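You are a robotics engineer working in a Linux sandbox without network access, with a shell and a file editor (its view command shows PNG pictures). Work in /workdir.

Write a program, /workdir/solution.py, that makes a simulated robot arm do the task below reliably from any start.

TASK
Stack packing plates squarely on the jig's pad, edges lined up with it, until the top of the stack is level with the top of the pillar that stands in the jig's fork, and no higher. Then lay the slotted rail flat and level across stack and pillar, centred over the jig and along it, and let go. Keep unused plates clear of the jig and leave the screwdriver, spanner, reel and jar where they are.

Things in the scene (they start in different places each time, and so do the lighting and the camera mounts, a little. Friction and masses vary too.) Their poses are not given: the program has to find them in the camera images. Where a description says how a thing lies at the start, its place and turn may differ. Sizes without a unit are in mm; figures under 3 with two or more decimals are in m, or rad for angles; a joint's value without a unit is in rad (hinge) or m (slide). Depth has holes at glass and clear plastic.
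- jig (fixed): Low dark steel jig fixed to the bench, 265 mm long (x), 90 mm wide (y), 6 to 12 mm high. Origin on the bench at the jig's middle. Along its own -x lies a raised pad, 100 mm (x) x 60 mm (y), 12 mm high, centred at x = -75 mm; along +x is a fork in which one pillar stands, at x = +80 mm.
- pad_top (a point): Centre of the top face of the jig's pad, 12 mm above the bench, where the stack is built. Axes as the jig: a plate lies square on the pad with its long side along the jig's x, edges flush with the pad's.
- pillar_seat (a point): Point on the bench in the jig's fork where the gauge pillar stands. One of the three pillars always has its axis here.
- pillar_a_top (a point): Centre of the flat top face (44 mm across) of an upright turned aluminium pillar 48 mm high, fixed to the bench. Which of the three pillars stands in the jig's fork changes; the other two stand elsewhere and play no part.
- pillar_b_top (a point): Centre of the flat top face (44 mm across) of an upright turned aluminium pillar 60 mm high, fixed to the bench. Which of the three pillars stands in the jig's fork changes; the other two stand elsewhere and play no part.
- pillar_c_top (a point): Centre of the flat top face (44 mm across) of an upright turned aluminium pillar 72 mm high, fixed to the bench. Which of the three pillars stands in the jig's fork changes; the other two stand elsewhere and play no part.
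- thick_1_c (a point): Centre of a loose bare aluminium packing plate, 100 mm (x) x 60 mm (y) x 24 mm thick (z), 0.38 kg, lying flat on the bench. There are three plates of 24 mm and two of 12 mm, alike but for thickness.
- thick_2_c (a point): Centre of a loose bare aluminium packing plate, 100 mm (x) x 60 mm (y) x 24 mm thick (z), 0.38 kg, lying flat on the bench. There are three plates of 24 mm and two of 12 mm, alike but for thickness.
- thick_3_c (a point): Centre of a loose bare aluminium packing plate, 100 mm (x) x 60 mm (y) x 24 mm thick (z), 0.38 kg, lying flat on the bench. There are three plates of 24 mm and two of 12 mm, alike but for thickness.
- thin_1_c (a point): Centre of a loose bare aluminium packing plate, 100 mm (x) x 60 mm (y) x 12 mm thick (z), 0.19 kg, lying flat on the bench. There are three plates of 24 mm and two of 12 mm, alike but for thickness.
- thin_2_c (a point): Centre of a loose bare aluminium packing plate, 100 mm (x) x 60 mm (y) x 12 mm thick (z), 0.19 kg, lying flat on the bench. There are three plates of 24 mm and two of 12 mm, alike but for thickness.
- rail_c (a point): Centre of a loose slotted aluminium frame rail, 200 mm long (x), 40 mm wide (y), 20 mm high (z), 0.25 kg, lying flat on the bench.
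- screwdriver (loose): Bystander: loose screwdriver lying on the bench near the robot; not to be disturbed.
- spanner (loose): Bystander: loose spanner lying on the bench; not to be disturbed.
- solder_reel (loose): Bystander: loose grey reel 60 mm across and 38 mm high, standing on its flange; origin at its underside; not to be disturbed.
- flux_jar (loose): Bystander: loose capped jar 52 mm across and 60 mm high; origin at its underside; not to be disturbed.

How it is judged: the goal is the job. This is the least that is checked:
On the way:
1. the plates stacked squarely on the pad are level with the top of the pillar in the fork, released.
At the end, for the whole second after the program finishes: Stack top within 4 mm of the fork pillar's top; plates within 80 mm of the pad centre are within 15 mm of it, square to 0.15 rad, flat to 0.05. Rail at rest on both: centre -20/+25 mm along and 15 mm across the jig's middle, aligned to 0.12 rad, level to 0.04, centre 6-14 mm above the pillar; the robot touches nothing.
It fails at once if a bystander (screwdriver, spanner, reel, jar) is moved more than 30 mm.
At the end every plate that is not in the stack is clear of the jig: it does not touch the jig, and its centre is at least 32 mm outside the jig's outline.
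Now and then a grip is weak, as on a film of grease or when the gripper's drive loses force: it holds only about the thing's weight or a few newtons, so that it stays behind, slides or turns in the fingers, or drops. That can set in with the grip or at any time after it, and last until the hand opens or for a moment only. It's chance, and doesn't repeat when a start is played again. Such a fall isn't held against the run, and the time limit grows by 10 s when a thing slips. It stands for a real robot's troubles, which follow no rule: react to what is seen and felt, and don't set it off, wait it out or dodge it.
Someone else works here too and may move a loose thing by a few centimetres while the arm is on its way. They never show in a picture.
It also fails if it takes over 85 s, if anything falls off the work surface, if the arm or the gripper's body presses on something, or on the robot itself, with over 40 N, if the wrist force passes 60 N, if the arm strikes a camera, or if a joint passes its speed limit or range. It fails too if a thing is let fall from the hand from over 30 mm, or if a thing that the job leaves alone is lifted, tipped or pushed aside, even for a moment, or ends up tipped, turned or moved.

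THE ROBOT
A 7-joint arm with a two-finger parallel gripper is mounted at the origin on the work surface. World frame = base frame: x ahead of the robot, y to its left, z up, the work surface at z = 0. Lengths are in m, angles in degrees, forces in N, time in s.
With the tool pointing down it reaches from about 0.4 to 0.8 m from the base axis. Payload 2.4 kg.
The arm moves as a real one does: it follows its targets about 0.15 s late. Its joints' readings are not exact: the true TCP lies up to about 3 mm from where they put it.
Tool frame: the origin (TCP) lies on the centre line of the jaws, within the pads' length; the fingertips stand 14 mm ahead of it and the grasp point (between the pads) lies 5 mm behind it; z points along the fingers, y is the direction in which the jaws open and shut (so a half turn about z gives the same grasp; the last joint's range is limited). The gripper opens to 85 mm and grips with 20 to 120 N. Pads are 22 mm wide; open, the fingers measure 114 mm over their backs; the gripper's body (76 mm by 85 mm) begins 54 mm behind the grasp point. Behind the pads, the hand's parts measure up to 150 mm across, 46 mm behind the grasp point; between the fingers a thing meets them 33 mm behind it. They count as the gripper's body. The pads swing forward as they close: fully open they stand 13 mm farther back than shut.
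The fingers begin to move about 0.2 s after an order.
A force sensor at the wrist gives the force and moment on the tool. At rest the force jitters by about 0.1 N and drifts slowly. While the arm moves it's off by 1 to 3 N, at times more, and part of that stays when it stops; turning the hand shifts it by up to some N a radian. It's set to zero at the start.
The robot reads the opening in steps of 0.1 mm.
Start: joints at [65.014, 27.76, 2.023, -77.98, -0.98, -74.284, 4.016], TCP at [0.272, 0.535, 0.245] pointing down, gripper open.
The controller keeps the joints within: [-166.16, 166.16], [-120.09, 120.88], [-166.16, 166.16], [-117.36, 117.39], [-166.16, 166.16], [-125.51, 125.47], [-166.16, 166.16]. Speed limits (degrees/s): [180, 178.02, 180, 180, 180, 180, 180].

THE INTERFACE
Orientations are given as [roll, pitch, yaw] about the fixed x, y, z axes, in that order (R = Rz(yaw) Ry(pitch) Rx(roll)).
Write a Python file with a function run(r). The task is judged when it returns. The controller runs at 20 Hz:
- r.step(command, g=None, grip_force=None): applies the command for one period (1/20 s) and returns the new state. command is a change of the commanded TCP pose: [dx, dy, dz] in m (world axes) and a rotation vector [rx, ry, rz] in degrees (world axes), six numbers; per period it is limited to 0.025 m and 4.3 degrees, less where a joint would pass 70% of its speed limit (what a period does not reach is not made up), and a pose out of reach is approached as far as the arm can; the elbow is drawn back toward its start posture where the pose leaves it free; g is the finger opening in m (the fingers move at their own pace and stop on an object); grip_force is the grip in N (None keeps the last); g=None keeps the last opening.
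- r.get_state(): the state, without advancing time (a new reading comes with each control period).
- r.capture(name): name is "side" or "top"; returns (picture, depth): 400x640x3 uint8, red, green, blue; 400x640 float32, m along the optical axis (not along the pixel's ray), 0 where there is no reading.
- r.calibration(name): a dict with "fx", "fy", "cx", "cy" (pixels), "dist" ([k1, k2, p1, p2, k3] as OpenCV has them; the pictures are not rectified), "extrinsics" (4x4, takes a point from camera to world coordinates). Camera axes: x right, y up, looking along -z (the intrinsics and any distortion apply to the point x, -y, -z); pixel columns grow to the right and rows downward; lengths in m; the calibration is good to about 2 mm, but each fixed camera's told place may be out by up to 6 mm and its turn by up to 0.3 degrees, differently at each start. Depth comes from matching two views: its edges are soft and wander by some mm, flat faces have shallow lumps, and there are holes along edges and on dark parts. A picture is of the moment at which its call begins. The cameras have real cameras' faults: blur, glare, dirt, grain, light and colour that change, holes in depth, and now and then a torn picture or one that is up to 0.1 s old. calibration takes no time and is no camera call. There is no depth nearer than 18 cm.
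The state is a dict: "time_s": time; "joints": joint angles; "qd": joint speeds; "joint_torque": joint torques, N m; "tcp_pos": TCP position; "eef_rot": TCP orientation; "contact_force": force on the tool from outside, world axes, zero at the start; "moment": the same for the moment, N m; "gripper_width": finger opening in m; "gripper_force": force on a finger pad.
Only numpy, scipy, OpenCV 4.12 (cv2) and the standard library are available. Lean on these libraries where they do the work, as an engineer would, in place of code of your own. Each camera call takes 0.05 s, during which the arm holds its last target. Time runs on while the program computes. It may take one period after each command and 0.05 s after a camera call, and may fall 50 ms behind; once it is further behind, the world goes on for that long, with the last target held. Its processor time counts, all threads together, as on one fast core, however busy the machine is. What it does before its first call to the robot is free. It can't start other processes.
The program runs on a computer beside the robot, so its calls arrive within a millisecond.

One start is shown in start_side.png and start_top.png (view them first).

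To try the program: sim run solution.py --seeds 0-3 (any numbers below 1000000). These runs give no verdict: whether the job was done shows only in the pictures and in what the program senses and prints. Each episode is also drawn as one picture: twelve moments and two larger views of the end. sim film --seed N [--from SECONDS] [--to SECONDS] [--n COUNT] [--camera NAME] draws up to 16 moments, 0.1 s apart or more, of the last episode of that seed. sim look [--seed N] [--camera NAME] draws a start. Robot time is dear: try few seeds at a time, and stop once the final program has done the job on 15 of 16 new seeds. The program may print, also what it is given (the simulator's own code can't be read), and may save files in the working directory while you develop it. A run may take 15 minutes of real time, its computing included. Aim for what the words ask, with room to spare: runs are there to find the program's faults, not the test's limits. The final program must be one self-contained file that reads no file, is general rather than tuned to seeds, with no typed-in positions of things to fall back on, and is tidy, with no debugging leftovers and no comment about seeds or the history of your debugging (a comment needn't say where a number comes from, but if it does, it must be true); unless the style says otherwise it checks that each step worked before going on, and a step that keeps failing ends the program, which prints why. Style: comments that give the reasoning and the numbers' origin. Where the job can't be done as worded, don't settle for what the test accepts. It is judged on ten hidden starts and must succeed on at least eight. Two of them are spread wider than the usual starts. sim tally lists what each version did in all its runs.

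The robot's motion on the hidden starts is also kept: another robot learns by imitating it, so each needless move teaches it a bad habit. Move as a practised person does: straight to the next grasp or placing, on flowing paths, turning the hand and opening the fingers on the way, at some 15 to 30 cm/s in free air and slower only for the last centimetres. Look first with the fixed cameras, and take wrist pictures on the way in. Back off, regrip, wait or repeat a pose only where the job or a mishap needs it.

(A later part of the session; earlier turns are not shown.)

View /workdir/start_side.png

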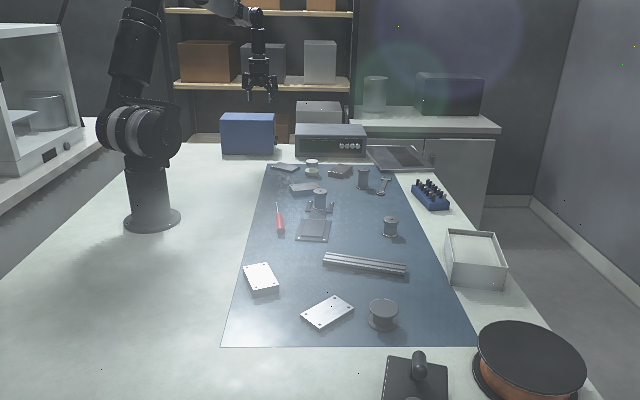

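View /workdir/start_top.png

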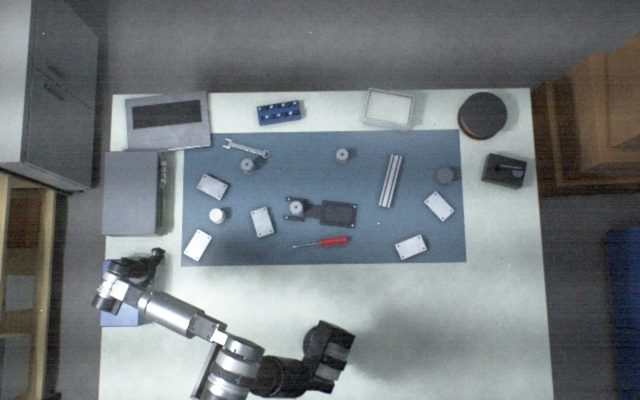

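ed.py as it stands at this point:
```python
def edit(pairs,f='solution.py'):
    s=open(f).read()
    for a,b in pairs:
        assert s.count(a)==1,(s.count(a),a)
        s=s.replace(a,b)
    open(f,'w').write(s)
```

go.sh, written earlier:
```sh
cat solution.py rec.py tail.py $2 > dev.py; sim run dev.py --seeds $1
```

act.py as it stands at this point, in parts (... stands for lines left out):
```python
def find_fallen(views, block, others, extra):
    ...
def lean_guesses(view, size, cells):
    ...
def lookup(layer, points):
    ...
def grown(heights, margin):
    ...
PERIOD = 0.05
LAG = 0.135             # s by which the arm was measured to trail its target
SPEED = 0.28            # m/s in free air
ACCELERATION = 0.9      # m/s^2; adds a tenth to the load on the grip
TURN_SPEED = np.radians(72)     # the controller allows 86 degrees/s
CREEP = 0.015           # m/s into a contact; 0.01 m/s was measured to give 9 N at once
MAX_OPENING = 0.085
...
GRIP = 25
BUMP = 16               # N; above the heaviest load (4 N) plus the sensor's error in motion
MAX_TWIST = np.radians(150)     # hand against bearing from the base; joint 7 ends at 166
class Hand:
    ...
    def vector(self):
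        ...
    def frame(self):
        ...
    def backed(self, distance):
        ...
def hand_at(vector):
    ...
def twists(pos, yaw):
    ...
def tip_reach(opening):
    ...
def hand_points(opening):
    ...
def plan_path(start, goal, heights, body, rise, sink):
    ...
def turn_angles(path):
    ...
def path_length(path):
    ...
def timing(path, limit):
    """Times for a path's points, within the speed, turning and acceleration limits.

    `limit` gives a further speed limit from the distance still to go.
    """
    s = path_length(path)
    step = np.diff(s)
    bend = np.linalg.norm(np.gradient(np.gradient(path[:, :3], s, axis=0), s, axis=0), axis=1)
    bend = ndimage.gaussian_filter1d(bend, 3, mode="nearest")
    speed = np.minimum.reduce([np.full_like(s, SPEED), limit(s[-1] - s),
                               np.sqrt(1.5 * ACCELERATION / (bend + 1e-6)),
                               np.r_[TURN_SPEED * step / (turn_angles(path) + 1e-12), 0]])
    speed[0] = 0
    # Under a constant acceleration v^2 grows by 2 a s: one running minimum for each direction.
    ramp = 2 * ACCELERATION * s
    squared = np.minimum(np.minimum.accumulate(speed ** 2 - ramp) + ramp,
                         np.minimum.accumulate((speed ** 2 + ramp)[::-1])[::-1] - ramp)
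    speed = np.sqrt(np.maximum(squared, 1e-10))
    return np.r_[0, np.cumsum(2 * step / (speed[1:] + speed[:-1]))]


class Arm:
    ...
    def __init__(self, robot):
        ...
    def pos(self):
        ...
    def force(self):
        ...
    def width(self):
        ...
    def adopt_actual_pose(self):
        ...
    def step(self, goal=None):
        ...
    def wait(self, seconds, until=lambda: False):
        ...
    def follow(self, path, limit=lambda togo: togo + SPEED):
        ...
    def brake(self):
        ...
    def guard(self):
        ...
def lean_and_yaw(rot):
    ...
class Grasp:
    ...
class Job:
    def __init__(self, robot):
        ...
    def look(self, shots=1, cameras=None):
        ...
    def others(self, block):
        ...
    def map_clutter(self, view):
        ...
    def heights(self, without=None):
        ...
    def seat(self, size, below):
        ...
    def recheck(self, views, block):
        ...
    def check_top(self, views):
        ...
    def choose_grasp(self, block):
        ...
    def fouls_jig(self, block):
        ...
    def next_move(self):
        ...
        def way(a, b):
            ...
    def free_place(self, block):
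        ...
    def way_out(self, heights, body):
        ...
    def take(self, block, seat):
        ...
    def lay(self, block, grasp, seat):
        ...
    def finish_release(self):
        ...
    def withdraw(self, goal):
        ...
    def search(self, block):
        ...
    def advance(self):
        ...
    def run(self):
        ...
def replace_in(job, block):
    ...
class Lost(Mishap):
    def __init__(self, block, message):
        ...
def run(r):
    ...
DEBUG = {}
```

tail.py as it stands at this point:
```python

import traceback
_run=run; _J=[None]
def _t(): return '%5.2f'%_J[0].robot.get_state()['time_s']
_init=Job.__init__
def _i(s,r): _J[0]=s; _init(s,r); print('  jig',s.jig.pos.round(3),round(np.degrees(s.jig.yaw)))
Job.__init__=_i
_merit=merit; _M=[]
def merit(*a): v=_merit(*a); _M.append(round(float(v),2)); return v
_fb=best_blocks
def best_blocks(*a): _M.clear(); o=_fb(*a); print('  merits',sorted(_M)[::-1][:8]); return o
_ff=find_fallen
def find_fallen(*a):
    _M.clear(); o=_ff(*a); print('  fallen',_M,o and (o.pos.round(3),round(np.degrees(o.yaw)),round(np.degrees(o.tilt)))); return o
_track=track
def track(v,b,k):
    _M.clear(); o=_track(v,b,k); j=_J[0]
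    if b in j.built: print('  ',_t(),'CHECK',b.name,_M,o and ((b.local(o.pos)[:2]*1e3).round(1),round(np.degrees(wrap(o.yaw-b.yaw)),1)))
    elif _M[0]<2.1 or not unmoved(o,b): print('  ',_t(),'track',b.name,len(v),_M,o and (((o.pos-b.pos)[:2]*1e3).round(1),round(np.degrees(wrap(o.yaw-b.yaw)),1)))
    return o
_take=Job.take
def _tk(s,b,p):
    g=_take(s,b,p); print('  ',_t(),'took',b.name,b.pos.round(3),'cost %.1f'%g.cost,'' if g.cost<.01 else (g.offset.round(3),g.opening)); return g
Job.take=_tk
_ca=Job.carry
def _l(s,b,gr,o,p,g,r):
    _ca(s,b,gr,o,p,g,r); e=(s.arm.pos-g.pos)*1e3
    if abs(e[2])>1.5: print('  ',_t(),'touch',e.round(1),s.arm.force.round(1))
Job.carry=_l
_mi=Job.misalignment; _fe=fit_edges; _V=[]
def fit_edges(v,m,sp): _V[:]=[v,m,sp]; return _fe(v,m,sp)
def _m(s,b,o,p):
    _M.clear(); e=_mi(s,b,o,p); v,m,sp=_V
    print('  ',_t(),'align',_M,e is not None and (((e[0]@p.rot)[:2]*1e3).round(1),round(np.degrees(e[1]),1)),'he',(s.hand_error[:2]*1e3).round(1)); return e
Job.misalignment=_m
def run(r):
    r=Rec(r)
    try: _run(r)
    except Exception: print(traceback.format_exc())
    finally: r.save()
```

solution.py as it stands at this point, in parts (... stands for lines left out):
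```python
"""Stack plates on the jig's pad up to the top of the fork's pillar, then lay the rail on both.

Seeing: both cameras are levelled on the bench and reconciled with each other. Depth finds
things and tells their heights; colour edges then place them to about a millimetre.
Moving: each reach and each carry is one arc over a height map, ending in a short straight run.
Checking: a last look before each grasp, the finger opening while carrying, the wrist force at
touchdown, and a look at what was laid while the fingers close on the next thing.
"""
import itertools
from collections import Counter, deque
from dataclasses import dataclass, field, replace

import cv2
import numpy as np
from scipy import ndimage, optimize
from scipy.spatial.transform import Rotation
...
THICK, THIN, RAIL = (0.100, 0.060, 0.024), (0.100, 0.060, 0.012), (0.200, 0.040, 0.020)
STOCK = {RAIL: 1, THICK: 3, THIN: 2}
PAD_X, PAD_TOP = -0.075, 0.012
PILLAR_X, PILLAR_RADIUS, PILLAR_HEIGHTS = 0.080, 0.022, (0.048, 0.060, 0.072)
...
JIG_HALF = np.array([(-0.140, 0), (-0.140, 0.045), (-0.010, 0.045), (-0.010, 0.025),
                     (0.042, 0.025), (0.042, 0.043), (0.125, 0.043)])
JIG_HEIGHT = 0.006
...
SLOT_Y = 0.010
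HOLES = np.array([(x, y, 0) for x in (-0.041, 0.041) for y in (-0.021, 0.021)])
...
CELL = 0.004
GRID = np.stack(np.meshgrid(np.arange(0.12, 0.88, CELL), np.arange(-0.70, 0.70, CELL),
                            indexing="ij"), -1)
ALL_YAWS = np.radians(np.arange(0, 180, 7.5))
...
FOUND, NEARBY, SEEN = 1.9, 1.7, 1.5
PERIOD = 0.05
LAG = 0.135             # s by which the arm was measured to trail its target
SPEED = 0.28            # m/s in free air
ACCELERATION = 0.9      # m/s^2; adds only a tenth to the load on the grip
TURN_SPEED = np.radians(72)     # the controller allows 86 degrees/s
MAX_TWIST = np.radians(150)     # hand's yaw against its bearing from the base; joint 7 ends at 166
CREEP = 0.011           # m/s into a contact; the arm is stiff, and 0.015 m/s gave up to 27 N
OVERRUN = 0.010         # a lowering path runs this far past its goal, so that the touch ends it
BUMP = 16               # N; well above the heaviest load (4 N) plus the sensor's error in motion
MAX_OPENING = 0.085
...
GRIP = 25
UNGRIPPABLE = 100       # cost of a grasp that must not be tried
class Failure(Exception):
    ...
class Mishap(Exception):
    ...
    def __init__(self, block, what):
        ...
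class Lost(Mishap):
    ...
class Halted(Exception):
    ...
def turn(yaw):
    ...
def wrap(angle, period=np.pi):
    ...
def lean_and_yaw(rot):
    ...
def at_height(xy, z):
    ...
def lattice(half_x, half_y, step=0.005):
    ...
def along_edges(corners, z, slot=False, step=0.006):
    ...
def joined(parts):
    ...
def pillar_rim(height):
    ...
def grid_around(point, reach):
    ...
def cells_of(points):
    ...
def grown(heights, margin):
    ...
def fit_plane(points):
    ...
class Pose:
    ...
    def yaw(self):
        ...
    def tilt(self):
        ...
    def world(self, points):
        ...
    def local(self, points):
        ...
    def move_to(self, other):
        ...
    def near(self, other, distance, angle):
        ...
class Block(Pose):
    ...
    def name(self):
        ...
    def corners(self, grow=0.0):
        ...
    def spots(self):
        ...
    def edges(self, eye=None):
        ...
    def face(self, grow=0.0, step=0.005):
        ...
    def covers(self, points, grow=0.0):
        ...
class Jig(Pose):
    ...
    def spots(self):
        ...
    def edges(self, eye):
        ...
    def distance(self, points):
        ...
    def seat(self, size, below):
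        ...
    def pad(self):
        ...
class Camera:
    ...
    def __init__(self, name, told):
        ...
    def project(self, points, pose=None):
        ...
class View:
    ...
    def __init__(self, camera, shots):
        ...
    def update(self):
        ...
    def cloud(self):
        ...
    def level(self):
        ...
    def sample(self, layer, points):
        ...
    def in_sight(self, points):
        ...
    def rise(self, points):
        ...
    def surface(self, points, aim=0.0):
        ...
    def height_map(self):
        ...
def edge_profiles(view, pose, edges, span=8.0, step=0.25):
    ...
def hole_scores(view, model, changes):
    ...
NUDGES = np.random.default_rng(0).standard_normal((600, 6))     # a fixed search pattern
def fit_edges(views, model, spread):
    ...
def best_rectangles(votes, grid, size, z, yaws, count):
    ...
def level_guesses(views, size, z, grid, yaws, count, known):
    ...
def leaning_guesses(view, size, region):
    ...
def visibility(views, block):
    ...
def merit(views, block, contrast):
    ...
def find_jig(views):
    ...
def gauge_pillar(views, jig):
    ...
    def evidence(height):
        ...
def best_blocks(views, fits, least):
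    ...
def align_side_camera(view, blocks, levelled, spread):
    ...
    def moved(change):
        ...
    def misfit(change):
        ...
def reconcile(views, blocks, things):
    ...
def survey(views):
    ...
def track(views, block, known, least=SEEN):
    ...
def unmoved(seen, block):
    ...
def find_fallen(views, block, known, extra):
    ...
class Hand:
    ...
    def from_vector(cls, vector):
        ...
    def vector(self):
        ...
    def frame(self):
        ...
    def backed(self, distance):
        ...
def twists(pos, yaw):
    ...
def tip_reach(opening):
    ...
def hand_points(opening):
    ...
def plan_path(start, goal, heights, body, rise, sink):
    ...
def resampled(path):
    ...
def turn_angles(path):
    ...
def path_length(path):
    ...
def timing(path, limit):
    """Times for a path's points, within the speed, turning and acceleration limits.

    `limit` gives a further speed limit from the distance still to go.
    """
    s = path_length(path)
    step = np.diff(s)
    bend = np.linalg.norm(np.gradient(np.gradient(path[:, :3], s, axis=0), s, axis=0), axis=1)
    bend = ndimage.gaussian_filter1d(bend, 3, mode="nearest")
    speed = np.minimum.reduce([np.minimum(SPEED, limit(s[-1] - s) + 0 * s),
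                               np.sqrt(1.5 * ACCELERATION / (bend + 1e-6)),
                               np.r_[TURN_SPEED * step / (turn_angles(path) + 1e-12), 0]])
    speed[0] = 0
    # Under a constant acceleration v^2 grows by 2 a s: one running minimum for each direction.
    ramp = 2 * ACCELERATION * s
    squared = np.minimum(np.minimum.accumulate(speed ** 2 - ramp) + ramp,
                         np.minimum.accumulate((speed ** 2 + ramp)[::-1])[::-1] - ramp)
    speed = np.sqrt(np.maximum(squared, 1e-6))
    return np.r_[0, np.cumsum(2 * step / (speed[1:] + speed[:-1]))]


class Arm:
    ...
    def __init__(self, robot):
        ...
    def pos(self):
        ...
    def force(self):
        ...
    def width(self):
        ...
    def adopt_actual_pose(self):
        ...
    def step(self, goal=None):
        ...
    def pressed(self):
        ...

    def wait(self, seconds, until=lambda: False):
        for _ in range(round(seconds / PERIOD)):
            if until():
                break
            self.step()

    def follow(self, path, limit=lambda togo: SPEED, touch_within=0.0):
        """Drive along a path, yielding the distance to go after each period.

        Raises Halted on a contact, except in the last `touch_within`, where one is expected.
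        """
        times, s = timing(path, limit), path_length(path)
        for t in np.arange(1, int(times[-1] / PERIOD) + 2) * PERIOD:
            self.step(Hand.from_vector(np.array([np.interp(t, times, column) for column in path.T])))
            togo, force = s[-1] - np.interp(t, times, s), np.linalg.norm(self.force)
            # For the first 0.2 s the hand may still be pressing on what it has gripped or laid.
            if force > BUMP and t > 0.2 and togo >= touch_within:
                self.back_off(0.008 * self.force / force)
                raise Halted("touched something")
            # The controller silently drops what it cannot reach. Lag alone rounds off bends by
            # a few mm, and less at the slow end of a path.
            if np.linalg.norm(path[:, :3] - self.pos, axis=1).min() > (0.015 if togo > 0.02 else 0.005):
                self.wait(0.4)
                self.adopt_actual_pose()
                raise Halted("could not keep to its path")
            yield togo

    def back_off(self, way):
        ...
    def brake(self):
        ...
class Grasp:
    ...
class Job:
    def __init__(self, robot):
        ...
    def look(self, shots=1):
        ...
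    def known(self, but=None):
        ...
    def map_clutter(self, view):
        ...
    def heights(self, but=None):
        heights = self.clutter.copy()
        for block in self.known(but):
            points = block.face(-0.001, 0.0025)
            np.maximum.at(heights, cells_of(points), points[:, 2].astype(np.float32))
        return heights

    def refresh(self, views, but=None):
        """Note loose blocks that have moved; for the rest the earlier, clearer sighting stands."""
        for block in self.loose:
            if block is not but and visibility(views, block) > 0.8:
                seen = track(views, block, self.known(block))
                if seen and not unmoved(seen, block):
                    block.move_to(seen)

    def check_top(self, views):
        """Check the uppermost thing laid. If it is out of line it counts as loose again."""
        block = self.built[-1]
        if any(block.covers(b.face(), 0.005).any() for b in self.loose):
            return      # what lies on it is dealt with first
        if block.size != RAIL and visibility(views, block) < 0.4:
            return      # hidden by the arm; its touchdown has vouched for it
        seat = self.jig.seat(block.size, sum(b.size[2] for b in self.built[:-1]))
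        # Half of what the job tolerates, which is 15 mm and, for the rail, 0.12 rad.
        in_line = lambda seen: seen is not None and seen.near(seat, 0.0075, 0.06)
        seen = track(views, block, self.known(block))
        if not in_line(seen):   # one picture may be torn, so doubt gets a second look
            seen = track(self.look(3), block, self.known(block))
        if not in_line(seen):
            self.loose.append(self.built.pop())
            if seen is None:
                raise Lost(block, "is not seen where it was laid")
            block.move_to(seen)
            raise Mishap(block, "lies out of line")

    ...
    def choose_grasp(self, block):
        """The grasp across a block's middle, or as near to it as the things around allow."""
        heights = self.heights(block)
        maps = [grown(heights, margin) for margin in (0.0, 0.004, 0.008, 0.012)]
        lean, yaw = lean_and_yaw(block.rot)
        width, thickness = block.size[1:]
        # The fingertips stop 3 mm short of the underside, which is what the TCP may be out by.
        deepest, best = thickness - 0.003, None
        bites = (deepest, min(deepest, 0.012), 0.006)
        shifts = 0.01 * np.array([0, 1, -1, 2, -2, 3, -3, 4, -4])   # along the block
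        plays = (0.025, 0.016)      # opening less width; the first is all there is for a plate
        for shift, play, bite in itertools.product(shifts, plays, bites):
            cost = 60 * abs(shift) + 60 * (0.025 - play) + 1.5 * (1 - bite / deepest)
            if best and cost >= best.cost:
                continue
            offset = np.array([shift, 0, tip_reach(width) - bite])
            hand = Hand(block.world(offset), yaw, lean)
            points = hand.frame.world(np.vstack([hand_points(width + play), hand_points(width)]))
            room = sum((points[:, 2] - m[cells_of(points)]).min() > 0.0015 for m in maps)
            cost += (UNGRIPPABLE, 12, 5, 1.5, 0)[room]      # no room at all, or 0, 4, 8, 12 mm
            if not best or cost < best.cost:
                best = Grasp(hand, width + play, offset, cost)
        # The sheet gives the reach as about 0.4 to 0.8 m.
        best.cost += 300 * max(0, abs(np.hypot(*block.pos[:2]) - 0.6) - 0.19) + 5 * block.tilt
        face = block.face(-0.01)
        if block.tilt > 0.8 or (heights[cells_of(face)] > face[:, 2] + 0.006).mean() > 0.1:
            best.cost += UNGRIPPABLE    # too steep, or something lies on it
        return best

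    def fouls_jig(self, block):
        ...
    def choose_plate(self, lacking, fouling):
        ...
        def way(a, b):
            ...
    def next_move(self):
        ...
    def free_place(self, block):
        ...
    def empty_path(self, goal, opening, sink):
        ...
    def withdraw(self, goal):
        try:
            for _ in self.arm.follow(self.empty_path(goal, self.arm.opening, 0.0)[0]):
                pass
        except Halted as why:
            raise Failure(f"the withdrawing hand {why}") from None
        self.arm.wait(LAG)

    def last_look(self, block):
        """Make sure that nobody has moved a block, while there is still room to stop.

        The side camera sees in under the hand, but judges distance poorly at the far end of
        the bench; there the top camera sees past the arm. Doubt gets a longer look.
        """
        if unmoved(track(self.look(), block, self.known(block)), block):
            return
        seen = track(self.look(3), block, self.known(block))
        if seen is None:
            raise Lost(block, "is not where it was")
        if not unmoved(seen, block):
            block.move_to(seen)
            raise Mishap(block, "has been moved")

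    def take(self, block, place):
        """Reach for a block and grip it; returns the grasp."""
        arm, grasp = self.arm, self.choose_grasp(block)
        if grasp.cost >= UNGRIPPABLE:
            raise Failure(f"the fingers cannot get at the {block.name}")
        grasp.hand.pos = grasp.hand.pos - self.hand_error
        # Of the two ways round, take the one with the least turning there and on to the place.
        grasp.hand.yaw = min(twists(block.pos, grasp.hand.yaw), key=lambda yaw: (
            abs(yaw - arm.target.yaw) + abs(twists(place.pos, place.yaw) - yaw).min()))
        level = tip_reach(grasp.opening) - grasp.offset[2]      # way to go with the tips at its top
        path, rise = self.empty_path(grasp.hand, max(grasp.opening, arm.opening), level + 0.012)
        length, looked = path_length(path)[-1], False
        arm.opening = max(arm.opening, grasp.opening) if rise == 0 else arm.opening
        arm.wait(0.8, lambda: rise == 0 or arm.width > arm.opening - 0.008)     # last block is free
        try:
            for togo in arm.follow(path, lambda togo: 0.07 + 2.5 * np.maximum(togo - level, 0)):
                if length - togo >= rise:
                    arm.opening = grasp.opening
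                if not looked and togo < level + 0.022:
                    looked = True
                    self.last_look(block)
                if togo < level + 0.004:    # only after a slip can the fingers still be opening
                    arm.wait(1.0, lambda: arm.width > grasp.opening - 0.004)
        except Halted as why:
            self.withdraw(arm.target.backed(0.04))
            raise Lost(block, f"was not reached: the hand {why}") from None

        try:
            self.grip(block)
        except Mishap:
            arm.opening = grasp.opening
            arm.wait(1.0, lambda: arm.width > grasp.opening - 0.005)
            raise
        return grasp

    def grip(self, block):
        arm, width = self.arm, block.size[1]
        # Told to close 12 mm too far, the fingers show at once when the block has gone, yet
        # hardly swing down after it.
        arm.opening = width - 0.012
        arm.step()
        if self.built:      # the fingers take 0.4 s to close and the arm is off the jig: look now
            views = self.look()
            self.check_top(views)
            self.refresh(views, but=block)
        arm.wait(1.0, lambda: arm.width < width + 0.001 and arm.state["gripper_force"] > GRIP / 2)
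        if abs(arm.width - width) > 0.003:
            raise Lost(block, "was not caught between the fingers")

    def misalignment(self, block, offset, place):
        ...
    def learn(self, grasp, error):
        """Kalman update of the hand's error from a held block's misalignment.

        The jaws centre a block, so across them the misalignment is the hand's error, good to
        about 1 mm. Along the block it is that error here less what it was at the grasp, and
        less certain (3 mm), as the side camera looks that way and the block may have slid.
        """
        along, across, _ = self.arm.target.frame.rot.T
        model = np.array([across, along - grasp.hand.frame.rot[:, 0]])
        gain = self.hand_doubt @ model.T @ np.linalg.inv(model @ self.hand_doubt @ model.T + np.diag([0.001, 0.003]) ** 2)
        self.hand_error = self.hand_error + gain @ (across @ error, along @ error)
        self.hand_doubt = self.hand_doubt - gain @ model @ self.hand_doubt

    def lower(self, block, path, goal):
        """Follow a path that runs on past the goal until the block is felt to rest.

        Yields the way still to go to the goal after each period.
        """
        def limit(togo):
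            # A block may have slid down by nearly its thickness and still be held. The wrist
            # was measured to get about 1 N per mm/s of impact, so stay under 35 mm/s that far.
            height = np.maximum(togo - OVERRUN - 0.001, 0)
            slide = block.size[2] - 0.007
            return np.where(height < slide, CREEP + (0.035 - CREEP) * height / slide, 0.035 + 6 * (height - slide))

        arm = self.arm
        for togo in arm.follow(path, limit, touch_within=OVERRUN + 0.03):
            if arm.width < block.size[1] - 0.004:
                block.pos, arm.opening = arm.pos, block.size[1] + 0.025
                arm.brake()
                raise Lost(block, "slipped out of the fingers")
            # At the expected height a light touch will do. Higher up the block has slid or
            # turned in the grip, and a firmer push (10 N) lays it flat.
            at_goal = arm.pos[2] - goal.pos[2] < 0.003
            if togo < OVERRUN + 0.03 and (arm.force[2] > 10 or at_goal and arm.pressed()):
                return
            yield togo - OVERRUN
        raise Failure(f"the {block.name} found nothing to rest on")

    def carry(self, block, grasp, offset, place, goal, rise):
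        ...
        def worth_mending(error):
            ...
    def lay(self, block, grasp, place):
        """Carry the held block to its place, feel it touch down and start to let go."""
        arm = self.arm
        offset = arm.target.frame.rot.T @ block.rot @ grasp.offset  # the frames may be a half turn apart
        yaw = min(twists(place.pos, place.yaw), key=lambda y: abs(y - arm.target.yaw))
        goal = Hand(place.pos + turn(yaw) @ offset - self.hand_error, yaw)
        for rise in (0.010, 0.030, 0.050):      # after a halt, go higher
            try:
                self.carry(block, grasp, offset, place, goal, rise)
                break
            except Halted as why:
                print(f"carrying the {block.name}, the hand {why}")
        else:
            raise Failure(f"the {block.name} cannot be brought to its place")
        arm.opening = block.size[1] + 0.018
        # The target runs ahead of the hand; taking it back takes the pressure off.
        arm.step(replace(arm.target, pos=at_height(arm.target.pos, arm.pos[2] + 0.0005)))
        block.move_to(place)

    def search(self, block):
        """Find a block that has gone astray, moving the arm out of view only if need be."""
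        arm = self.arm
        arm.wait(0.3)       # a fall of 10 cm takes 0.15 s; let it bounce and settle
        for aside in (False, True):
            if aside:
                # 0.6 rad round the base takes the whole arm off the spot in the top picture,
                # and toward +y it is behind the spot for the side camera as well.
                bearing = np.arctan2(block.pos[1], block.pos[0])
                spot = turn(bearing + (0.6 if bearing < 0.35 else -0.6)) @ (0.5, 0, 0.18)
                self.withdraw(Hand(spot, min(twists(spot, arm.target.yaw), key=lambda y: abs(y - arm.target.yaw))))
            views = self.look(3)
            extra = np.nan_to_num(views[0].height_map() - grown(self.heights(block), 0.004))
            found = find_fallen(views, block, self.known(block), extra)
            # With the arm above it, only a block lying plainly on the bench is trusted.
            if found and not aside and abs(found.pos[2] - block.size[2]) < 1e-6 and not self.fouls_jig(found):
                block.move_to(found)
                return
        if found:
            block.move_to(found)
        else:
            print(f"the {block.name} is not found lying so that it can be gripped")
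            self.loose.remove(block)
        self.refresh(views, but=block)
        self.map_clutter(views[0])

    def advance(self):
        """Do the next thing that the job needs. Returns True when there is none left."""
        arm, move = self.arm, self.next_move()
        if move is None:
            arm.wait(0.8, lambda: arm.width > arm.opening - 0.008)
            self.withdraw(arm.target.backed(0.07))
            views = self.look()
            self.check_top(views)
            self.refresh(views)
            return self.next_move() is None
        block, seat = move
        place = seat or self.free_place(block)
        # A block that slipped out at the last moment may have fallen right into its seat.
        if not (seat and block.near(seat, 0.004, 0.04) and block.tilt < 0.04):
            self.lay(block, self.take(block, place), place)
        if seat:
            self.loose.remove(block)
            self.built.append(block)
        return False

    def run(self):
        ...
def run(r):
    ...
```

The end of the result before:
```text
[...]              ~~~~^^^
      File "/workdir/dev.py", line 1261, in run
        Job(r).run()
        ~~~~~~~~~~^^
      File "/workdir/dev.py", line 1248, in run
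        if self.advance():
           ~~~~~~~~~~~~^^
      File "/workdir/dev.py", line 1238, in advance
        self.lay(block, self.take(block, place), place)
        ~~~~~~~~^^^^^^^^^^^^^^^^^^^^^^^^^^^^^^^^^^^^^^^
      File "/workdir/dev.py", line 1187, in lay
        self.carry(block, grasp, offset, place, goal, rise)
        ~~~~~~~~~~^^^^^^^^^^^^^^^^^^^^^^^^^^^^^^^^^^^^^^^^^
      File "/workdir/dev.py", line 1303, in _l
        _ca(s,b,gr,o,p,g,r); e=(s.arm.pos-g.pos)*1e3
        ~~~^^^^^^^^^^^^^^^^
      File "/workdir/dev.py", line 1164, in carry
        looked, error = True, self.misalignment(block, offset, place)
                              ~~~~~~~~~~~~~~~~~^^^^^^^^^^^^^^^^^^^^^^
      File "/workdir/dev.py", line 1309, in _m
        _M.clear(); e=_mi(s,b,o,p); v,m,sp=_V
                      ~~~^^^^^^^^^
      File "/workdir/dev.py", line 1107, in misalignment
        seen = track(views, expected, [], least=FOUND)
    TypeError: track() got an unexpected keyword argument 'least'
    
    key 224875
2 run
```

```bash
cd /workdir; cat > e11.py <<'E'
from ed import edit
edit([
('''    def refresh(self, views, but=None):
        """Note loose blocks that have moved; for the rest the earlier, clearer sighting stands."""
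        for block in self.loose:
            if block is not but and visibility(views, block) > 0.8:
                seen = track(views, block, self.known(block))
                if seen and not unmoved(seen, block):
                    block.move_to(seen)
''','''    def refresh(self, views, blocks):
        """Note which of some blocks have moved, and say if any has.

        For the rest the earlier, clearer sighting stands.
        """
        moved = False
        for block in blocks:
            if visibility(views, block) > 0.8:
                seen = track(views, block, self.known(block))
                if seen and not unmoved(seen, block):
                    block.move_to(seen)
                    moved = True
        return moved
'''),
('''            self.refresh(views, but=block)
        arm.wait(1.0, lambda: arm.width < width + 0.001 and arm.state["gripper_force"] > GRIP / 2)''',
'''            self.refresh(views, [b for b in self.loose if b is not block])
        arm.wait(1.0, lambda: arm.width < width + 0.001)'''),
("        self.refresh(views, but=block)\n","        self.refresh(views, [b for b in self.loose if b is not block])\n"),
("            self.refresh(views)\n","            self.refresh(views, self.loose)\n"),
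('''    def last_look(self, block):
        """Make sure that nobody has moved a block, while there is still room to stop.
''','''    def last_look(self, block, grasp):
        """Make sure that nobody has moved a block or its neighbours, while there is room to stop.
'''),
('''        if unmoved(track(self.look(), block, self.known(block)), block):
            return
''','''        views = self.look()
        neighbours = [b for b in self.loose if b is not block and block.covers(b.face(), 0.07).any()]
        if self.refresh(views, neighbours) and self.choose_grasp(block).cost > grasp.cost + 0.1:
            raise Mishap(block, "has had a neighbour moved close to it")
        if unmoved(track(views, block, self.known(block)), block):
            return
'''),
("self.last_look(block)","self.last_look(block, grasp)"),
('''        arm.opening = max(arm.opening, grasp.opening) if rise == 0 else arm.opening
        arm.wait(0.8, lambda: rise == 0 or arm.width > arm.opening - 0.008)     # last block is free
''','''        if rise:
            arm.wait_until_open()
'''),
("            arm.wait(0.8, lambda: arm.width > arm.opening - 0.008)\n","            arm.wait_until_open()\n"),
('''                    arm.wait(1.0, lambda: arm.width > grasp.opening - 0.004)
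''','''                    arm.wait_until_open()
'''),
("            arm.wait(1.0, lambda: arm.width > grasp.opening - 0.005)\n","            arm.wait_until_open()\n"),
('''    def follow(self''','''    def wait_until_open(self):
        """The fingers open 7 mm a period, so the last period's worth need not be waited for."""
        self.wait(1.0, lambda: self.width > self.opening - 0.008)

    def follow(self'''),
('''        gain = self.hand_doubt @ model.T @ np.linalg.inv(model @ self.hand_doubt @ model.T + np.diag([0.001, 0.003]) ** 2)
''','''        noise = np.diag([0.001, 0.003]) ** 2
        gain = self.hand_doubt @ model.T @ np.linalg.inv(model @ self.hand_doubt @ model.T + noise)
'''),
('''        arm = self.arm
        for togo in arm.follow(path, limit, touch_within=OVERRUN + 0.03):
            if arm.width < block.size[1] - 0.004:
''','''        arm, slack = self.arm, 0
        for togo in arm.follow(path, limit, touch_within=OVERRUN + 0.03):
            # Gone, if the fingers close in or, should their drive fail, feel nothing for 0.25 s.
            slack = slack + 1 if arm.state["gripper_force"] < 0.3 else 0
            if arm.width < block.size[1] - 0.004 or slack >= 5:
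'''),
('''        in_line = lambda seen: seen is not None and seen.near(seat, 0.0075, 0.06)
        seen =''','''        seen ='''),
('''        # Half of what the job tolerates, which is 15 mm and, for the rail, 0.12 rad.
''','''
        def in_line(seen):
            # Half of what the job tolerates, which is 15 mm and, for the rail, 0.12 rad.
            return seen is not None and seen.near(seat, 0.0075, 0.06)

'''),
("        bites = (deepest, min(deepest, 0.012), 0.006)\n","        bites = (deepest, min(deepest, 0.012), 0.006)               # below the block's top\n"),
("# opening less width; the first is all there is for a plate","# opening less width; a plate in open jaws has 25 mm"),
("np.minimum(SPEED, limit(s[-1] - s) + 0 * s),","np.full_like(s, SPEED), limit(s[-1] - s),"),
("def follow(self, path, limit=lambda togo: SPEED, touch","def follow(self, path, limit=lambda togo: np.full_like(togo, SPEED), touch"),
('''        try:
            for togo in arm.follow(path, lambda togo: 0.07''','''        try:
            # Slowing to 7 cm/s as the fingers pass the block's top leaves the lag no bend to cut.
            for togo in arm.follow(path, lambda togo: 0.07'''),
("touchdown, and a look at what","touchdown, a look at the held block just before it, and a look at what"),
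])
edit([('''Checking: a last look before each grasp, the finger opening while carrying, the wrist force at
touchdown, a look at the held block just before it, and a look at what was laid while the fingers close on the next thing.''',
'''Checking: a last look before each grasp, the fingers while carrying, a look at the held block
just above its seat, the wrist force at touchdown, and a look at what was laid while the fingers
close on the next thing. After a mishap the block is found again and the plan is made afresh.''')])
edit([("def track(v,b,k):\n    _M.clear(); o=_track(v,b,k); j=_J[0]","def track(v,b,k,least=SEEN):\n    _M.clear(); o=_track(v,b,k,least); j=_J[0]\n    if least>SEEN: return o"),("_M[0]<2.1","max(_M)<1.9")],'tail.py')
E
python3 e11.py; sh go.sh 31-36 | grep -v -e drawn -e merits
```

```text
seed 31: ran (35.32 s, 0.77 s of it while the program computed)
  peaks (forces smoothed over 0.04 s; joint_speed as a share of its limit): {'wrist_N': 16.66, 'joint_speed': 0.52}; upsets: ['thick_1 was moved 18 mm at 1.6 s']
  printed:
    pillar 72 mm; found: thin plate, thick plate, thick plate, thick plate, thin plate, rail
      jig [ 0.496 -0.062  0.   ] 89
        2.46 track thick plate 2 [2.24, 2.36, 2.37] (array([-0.5, 19. ]), np.float64(0.9))
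        2.76 track thick plate 2 [2.18, 2.37, 2.39] (array([-0.7, 18.6]), np.float64(0.9))
    2.4 s: the thick plate has been moved
        3.91 took thick plate [0.443 0.363 0.024] cost 0.0 
        6.96 align [2.24, 2.43, 2.45] (array([-9.7,  1.3]), np.float64(0.4)) he [0. 0.]
        7.06 align [2.07, 2.29, 2.28] (array([-11.8,   1.6]), np.float64(-0.5)) he [0. 0.]
        7.81 touch [ 2.3 11.   4.4] [-2.3 -2.4 12.7]
       10.46 CHECK thick plate [2.64, 2.66, 2.67] (array([ 9.8, -0.6]), np.float64(0.2))
       10.76 CHECK thick plate [2.85, 2.88, 2.89] (array([ 9.7, -0.7]), np.float64(0.1))
    10.4 s: the thick plate lies out of line
       13.41 took thick plate [ 0.496 -0.127  0.036] cost 0.0 
       16.16 CHECK thick plate [2.59, 2.64, 2.63] (array([10. , -0.5]), np.float64(0.1))
       16.46 CHECK thick plate [2.77, 2.8, 2.81] (array([ 9.8, -0.2]), np.float64(0.3))
    16.1 s: the thick plate lies out of line
       19.06 took thick plate [ 0.495 -0.127  0.036] cost 0.0 
       21.81 CHECK thick plate [2.76, 2.79, 2.8] (array([9.9, 0.6]), np.float64(0.7))
       22.11 CHECK thick plate [2.79, 2.83, 2.84] (array([9.8, 0.5]), np.float64(0.7))
    21.7 s: the thick plate lies out of line
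       24.71 took thick plate [ 0.495 -0.127  0.036] cost 0.0 
       27.46 CHECK thick plate [2.65, 2.74, 2.74] (array([10.3,  1.1]), np.float64(0.7))
       27.76 CHECK thick plate [2.67, 2.77, 2.77] (array([10.5,  1. ]), np.float64(0.7))
    27.4 s: the thick plate lies out of line
       30.36 took thick plate [ 0.494 -0.127  0.036] cost 0.0 
       32.51 track thick plate 2 [2.24, 2.2, 2.18] (array([-9. ,  0.4]), np.float64(-0.9))
       32.81 track thick plate 2 [2.41, 2.28, 2.25] (array([-8.9,  0.3]), np.float64(-0.8))
    32.4 s: the thick plate has been moved
       33.61 CHECK thick plate [2.59, 2.67, 2.67] (array([10.7,  1.5]), np.float64(0.7))
       33.91 CHECK thick plate [2.77, 2.88, 2.86] (array([10.8,  1.5]), np.float64(0.6))
    33.5 s: the thick plate lies out of line
    stopped: six tries went wrong; at the last, the thick plate lies out of line
    key 210967
seed 32: ran (24.8 s, 1.1 s of it while the program computed)
  peaks (forces smoothed over 0.04 s; joint_speed as a share of its limit): {'wrist_N': 15.13, 'joint_speed': 0.36}
  printed:
    pillar 72 mm; found: thin plate, thick plate, thin plate, thick plate, thick plate, rail
      jig [ 0.523 -0.039  0.   ] 83
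        3.87 took thick plate [0.461 0.165 0.024] cost 0.0 
        6.22 align [2.5, 2.54, 2.5] (array([2.5, 0.4]), np.float64(0.4)) he [0. 0.]
        9.87 CHECK thick plate [2.8, 2.81, 2.79] (array([2. , 0.5]), np.float64(0.3))
       10.10 took thin plate [ 0.335 -0.307  0.012] cost 0.0 
       11.75 align [2.49, 2.47, 2.43] (array([1.5, 0.3]), np.float64(0.6)) he [-0.5  0.5]
       14.20 CHECK thin plate [2.59, 2.59, 2.58] (array([0.6, 0.1]), np.float64(0.1))
       14.45 took thick plate [ 0.441 -0.296  0.024] cost 0.0 
       16.35 align [2.32, 2.28, 2.31] (array([-0.4,  0.1]), np.float64(0.3)) he [-0.6  0.6]
       19.25 CHECK thick plate [2.78, 2.78, 2.8] (array([ 0.6, -0.1]), np.float64(0.1))
       19.51 took rail [ 0.527 -0.367  0.02 ] cost 0.0 
       21.76 align [2.31, 2.03, 2.29] (array([0.1, 0. ]), np.float64(0.1)) he [-0.6  0.6]
       23.36 CHECK rail [2.63, 2.62, 2.63] (array([-1. ,  0.1]), np.float64(-0.1))
    done: the stack is level with the pillar and the rail lies across both
    key 224875
seed 33: ran (26.12 s, 1.27 s of it while the program computed)
  peaks (forces smoothed over 0.04 s; joint_speed as a share of its limit): {'wrist_N': 20.57, 'joint_speed': 0.41}; upsets: ['thick_1 was moved 18 mm at 1.8 s']
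  printed:
    pillar 72 mm; found: thin plate, thin plate, thick plate, thick plate, thick plate, rail
      jig [0.464 0.021 0.   ] 81
        2.58 track thick plate 2 [1.27, 1.99, 2.01] (array([18.2,  3.4]), np.float64(-0.7))
        2.88 track thick plate 2 [1.44, 2.16, 2.21] (array([18.2,  3.3]), np.float64(-0.8))
    2.4 s: the thick plate has been moved
        3.83 took thick plate [0.359 0.326 0.024] cost 1.1 (array([0.   , 0.   , 0.003]), 0.08499999999999999)
        6.53 align [2.3, 2.3, 2.28] (array([-1.2,  0.5]), np.float64(1.5)) he [0. 0.]
        8.82 track thin plate 2 [1.72, 1.7, 1.1] (array([0.4, 0.3]), np.float64(0.1))
        9.28 CHECK thick plate [2.66, 2.65, 2.64] (array([-1. ,  0.2]), np.float64(0.6))
        9.53 took thin plate [0.479 0.246 0.012] cost 0.0 
       11.43 align [2.19, 2.18, 2.16] (array([-0.1,  0.3]), np.float64(0.2)) he [-0.5 -0.1]
       14.32 CHECK thin plate [2.55, 2.55, 2.56] (array([-0.3, -0.5]), np.float64(0.2))
       14.58 took thick plate [ 0.294 -0.323  0.024] cost 0.0 
       16.88 align [2.23, 2.21, 2.2] (array([ 1.1, -0.1]), np.float64(0.7)) he [-0.7 -0.1]
       20.28 CHECK thick plate [2.84, 2.85, 2.88] (array([-0.3, -0.6]), np.float64(0.2))
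       20.54 took rail [ 0.625 -0.337  0.02 ] cost 0.0 
       22.99 align [2.09, 1.91, 2.05] (array([ 1.8, -0.1]), np.float64(0.0)) he [-0.6 -0.1]
       24.64 CHECK rail [2.42, 2.17, 2.39] (array([ 0.9, -0.7]), np.float64(-0.0))
    done: the stack is level with the pillar and the rail lies across both
    key 230060
seed 34: ran (41.89 s, 1.69 s of it while the program computed)
  peaks (forces smoothed over 0.04 s; joint_speed as a share of its limit): {'wrist_N': 16.54, 'joint_speed': 0.29}
  printed:
    pillar 72 mm; found: thick plate, thick plate, thick plate, thin plate, rail, thin plate
      jig [0.479 0.022 0.   ] 106
        3.72 took thin plate [0.556 0.27  0.012] cost 0.0 
        5.72 align [2.25, 2.11, 2.24] (array([-0.4, -1.9]), np.float64(-0.0)) he [0. 0.]
        8.47 CHECK thin plate [2.68, 2.66, 2.67] (array([-0.7, -0.1]), np.float64(0.3))
        8.70 took thick plate [ 0.401 -0.308  0.024] cost 0.0 
    9.2 s: the thick plate slipped out of the fingers
      fallen [3.08, 1.14, 0.78] (array([ 0.404, -0.303,  0.024]), 102, 0)
       11.08 CHECK thin plate [2.82, 2.82, 2.82] (array([-1. , -0.2]), np.float64(0.0))
       11.32 took thick plate [ 0.404 -0.303  0.024] cost 0.0 
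       13.43 align [2.27, 2.3, 2.32] (array([-2.3, -6.1]), np.float64(-8.5)) he [1.6 0.5]
       13.53 align [2.08, 2.07, 2.13] (array([-1.5, -5.4]), np.float64(-8.8)) he [1.6 0.5]
       17.07 CHECK thick plate [2.36, 2.37, 2.74] (array([2.5, 6.1]), np.float64(8.8))
       17.38 CHECK thick plate [2.37, 2.39, 2.79] (array([2.6, 6.1]), np.float64(8.8))
    17.0 s: the thick plate lies out of line
       19.87 took thick plate [ 0.493 -0.049  0.048] cost 0.0 
       22.57 CHECK thick plate [1.99, 1.98, 2.59] (array([ 2.6, 10.4]), np.float64(9.0))
       22.87 CHECK thick plate [2.17, 2.18, 2.74] (array([ 2.5, 10.2]), np.float64(8.9))
    22.5 s: the thick plate lies out of line
       25.45 took thick plate [ 0.489 -0.051  0.048] cost 0.0 
       26.45 align [2.15, 2.28, 2.17] (array([-0.7,  3.5]), np.float64(-0.4)) he [4.  1.3]
       26.55 align [2.31, 2.32, 2.21] (array([-3.3,  4.2]), np.float64(0.0)) he [4.  1.3]
       29.95 CHECK thick plate [2.62, 2.63, 2.62] (array([ 3.1, -1.3]), np.float64(0.3))
       30.20 took thick plate [0.454 0.253 0.024] cost 0.0 
       32.55 align [2.28, 2.32, 2.25] (array([-4.7,  2.1]), np.float64(0.0)) he [2.8 0.9]
       32.65 align [2.18, 2.25, 2.18] (array([-2.6,  1.6]), np.float64(-0.5)) he [2.8 0.9]
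       35.95 CHECK thick plate [2.74, 2.73, 2.74] (array([0.3, 0.6]), np.float64(0.9))
       36.12 took rail [ 0.616 -0.333  0.02 ] cost 0.5 (array([ 0.   ,  0.   , -0.005]), 0.056)
       38.52 align [2.18, 2.0, 1.99] (array([2.6, 2.7]), np.float64(0.2)) he [2.4 0.7]
       38.62 align [2.22, 2.06, 2.04] (array([4.4, 2.9]), np.float64(0.0)) he [2.4 0.7]
       40.47 CHECK rail [2.52, 2.27, 2.37] (array([-0.6, -0.8]), np.float64(0.1))
    done: the stack is level with the pillar and the rail lies across both
    key 209927
seed 35: ran (26.5 s, 1.2 s of it while the program computed)
  peaks (forces smoothed over 0.04 s; joint_speed as a share of its limit): {'wrist_N': 20.73, 'joint_speed': 0.45}; upsets: ['thick_1 was moved 22 mm at 1.4 s']
  printed:
    pillar 72 mm; found: thick plate, thin plate, thick plate, thick plate, thin plate, rail
      jig [0.445 0.034 0.   ] 93
        2.35 track thick plate 2 [0.78, 1.98, 1.93] (array([  3.2, -21.9]), np.float64(0.0))
        2.65 track thick plate 2 [1.14, 2.18, 2.09] (array([  3.3, -21.8]), np.float64(-0.0))
    2.2 s: the thick plate has been moved
        3.80 took thick plate [0.38  0.379 0.024] cost 0.6 (array([ 0.01 ,  0.   , -0.012]), 0.08499999999999999)
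        6.60 align [2.37, 2.37, 2.37] (array([4. , 0.9]), np.float64(0.4)) he [0. 0.]
        6.70 align [2.28, 2.28, 2.3] (array([3.1, 0.9]), np.float64(0.3)) he [0. 0.]
       10.00 CHECK thick plate [2.81, 2.8, 2.8] (array([-0.9,  0.1]), np.float64(-0.1))
       10.12 track thin plate 2 [1.74, 1.7, 1.69] (array([-0.4,  0. ]), np.float64(0.2))
       10.27 took thick plate [0.403 0.271 0.024] cost 0.0 
       12.67 align [2.38, 2.36, 2.35] (array([-0.6,  0.1]), np.float64(-0.1)) he [-1.   0.7]
       15.57 CHECK thick plate [2.52, 2.52, 2.52] (array([-1.9,  0.4]), np.float64(0.3))
       15.82 took thin plate [ 0.415 -0.365  0.012] cost 0.0 
       17.68 align [2.5, 2.48, 2.5] (array([0.2, 0.6]), np.float64(0.1)) he [-1.   0.6]
       20.93 CHECK thin plate [2.86, 2.85, 2.85] (array([0.1, 0.4]), np.float64(0.0))
       21.19 took rail [ 0.594 -0.242  0.02 ] cost 0.0 
       23.44 align [2.19, 2.19, 2.07] (array([2.1, 0.1]), np.float64(-0.1)) he [-1.2  0.6]
       25.09 CHECK rail [2.6, 2.35, 2.6] (array([ 0.6, -0. ]), np.float64(0.0))
    done: the stack is level with the pillar and the rail lies across both
    key 226153
seed 36: ran (19.65 s, 0.95 s of it while the program computed)
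  peaks (forces smoothed over 0.04 s; joint_speed as a share of its limit): {'wrist_N': 19.68, 'joint_speed': 0.42}
  printed:
    pillar 60 mm; found: thick plate, thin plate, thick plate, thin plate, thick plate, rail
      jig [ 0.442 -0.021  0.   ] 87
        3.16 took thick plate [0.431 0.412 0.024] cost 0.0 
        6.21 align [2.45, 2.55, 2.43] (array([-1.6, -0.3]), np.float64(0.7)) he [0. 0.]
        8.96 CHECK thick plate [2.59, 2.59, 2.59] (array([-0.9, -0.7]), np.float64(0.2))
        9.20 took thick plate [ 0.364 -0.263  0.024] cost 0.0 
       11.20 align [2.42, 2.43, 2.53] (array([-1.4, -0.4]), np.float64(0.4)) he [ 0.2 -0.3]
       14.15 CHECK thick plate [2.8, 2.78, 2.77] (array([-1.4, -0.6]), np.float64(0.0))
       14.33 took rail [ 0.52  -0.324  0.02 ] cost 0.5 (array([ 0.   ,  0.   , -0.005]), 0.056)
       16.48 align [2.22, 1.94, 2.22] (array([-3.1,  0.2]), np.float64(0.3)) he [ 0.4 -0.9]
       16.58 align [2.22, 2.07, 2.21] (array([-1.6,  0.2]), np.float64(0.2)) he [ 0.4 -0.9]
       18.23 CHECK rail [2.52, 2.19, 2.52] (array([-1.3,  0.8]), np.float64(0.1))
    done: the stack is level with the pillar and the rail lies across both
    key 228376
6 run
```

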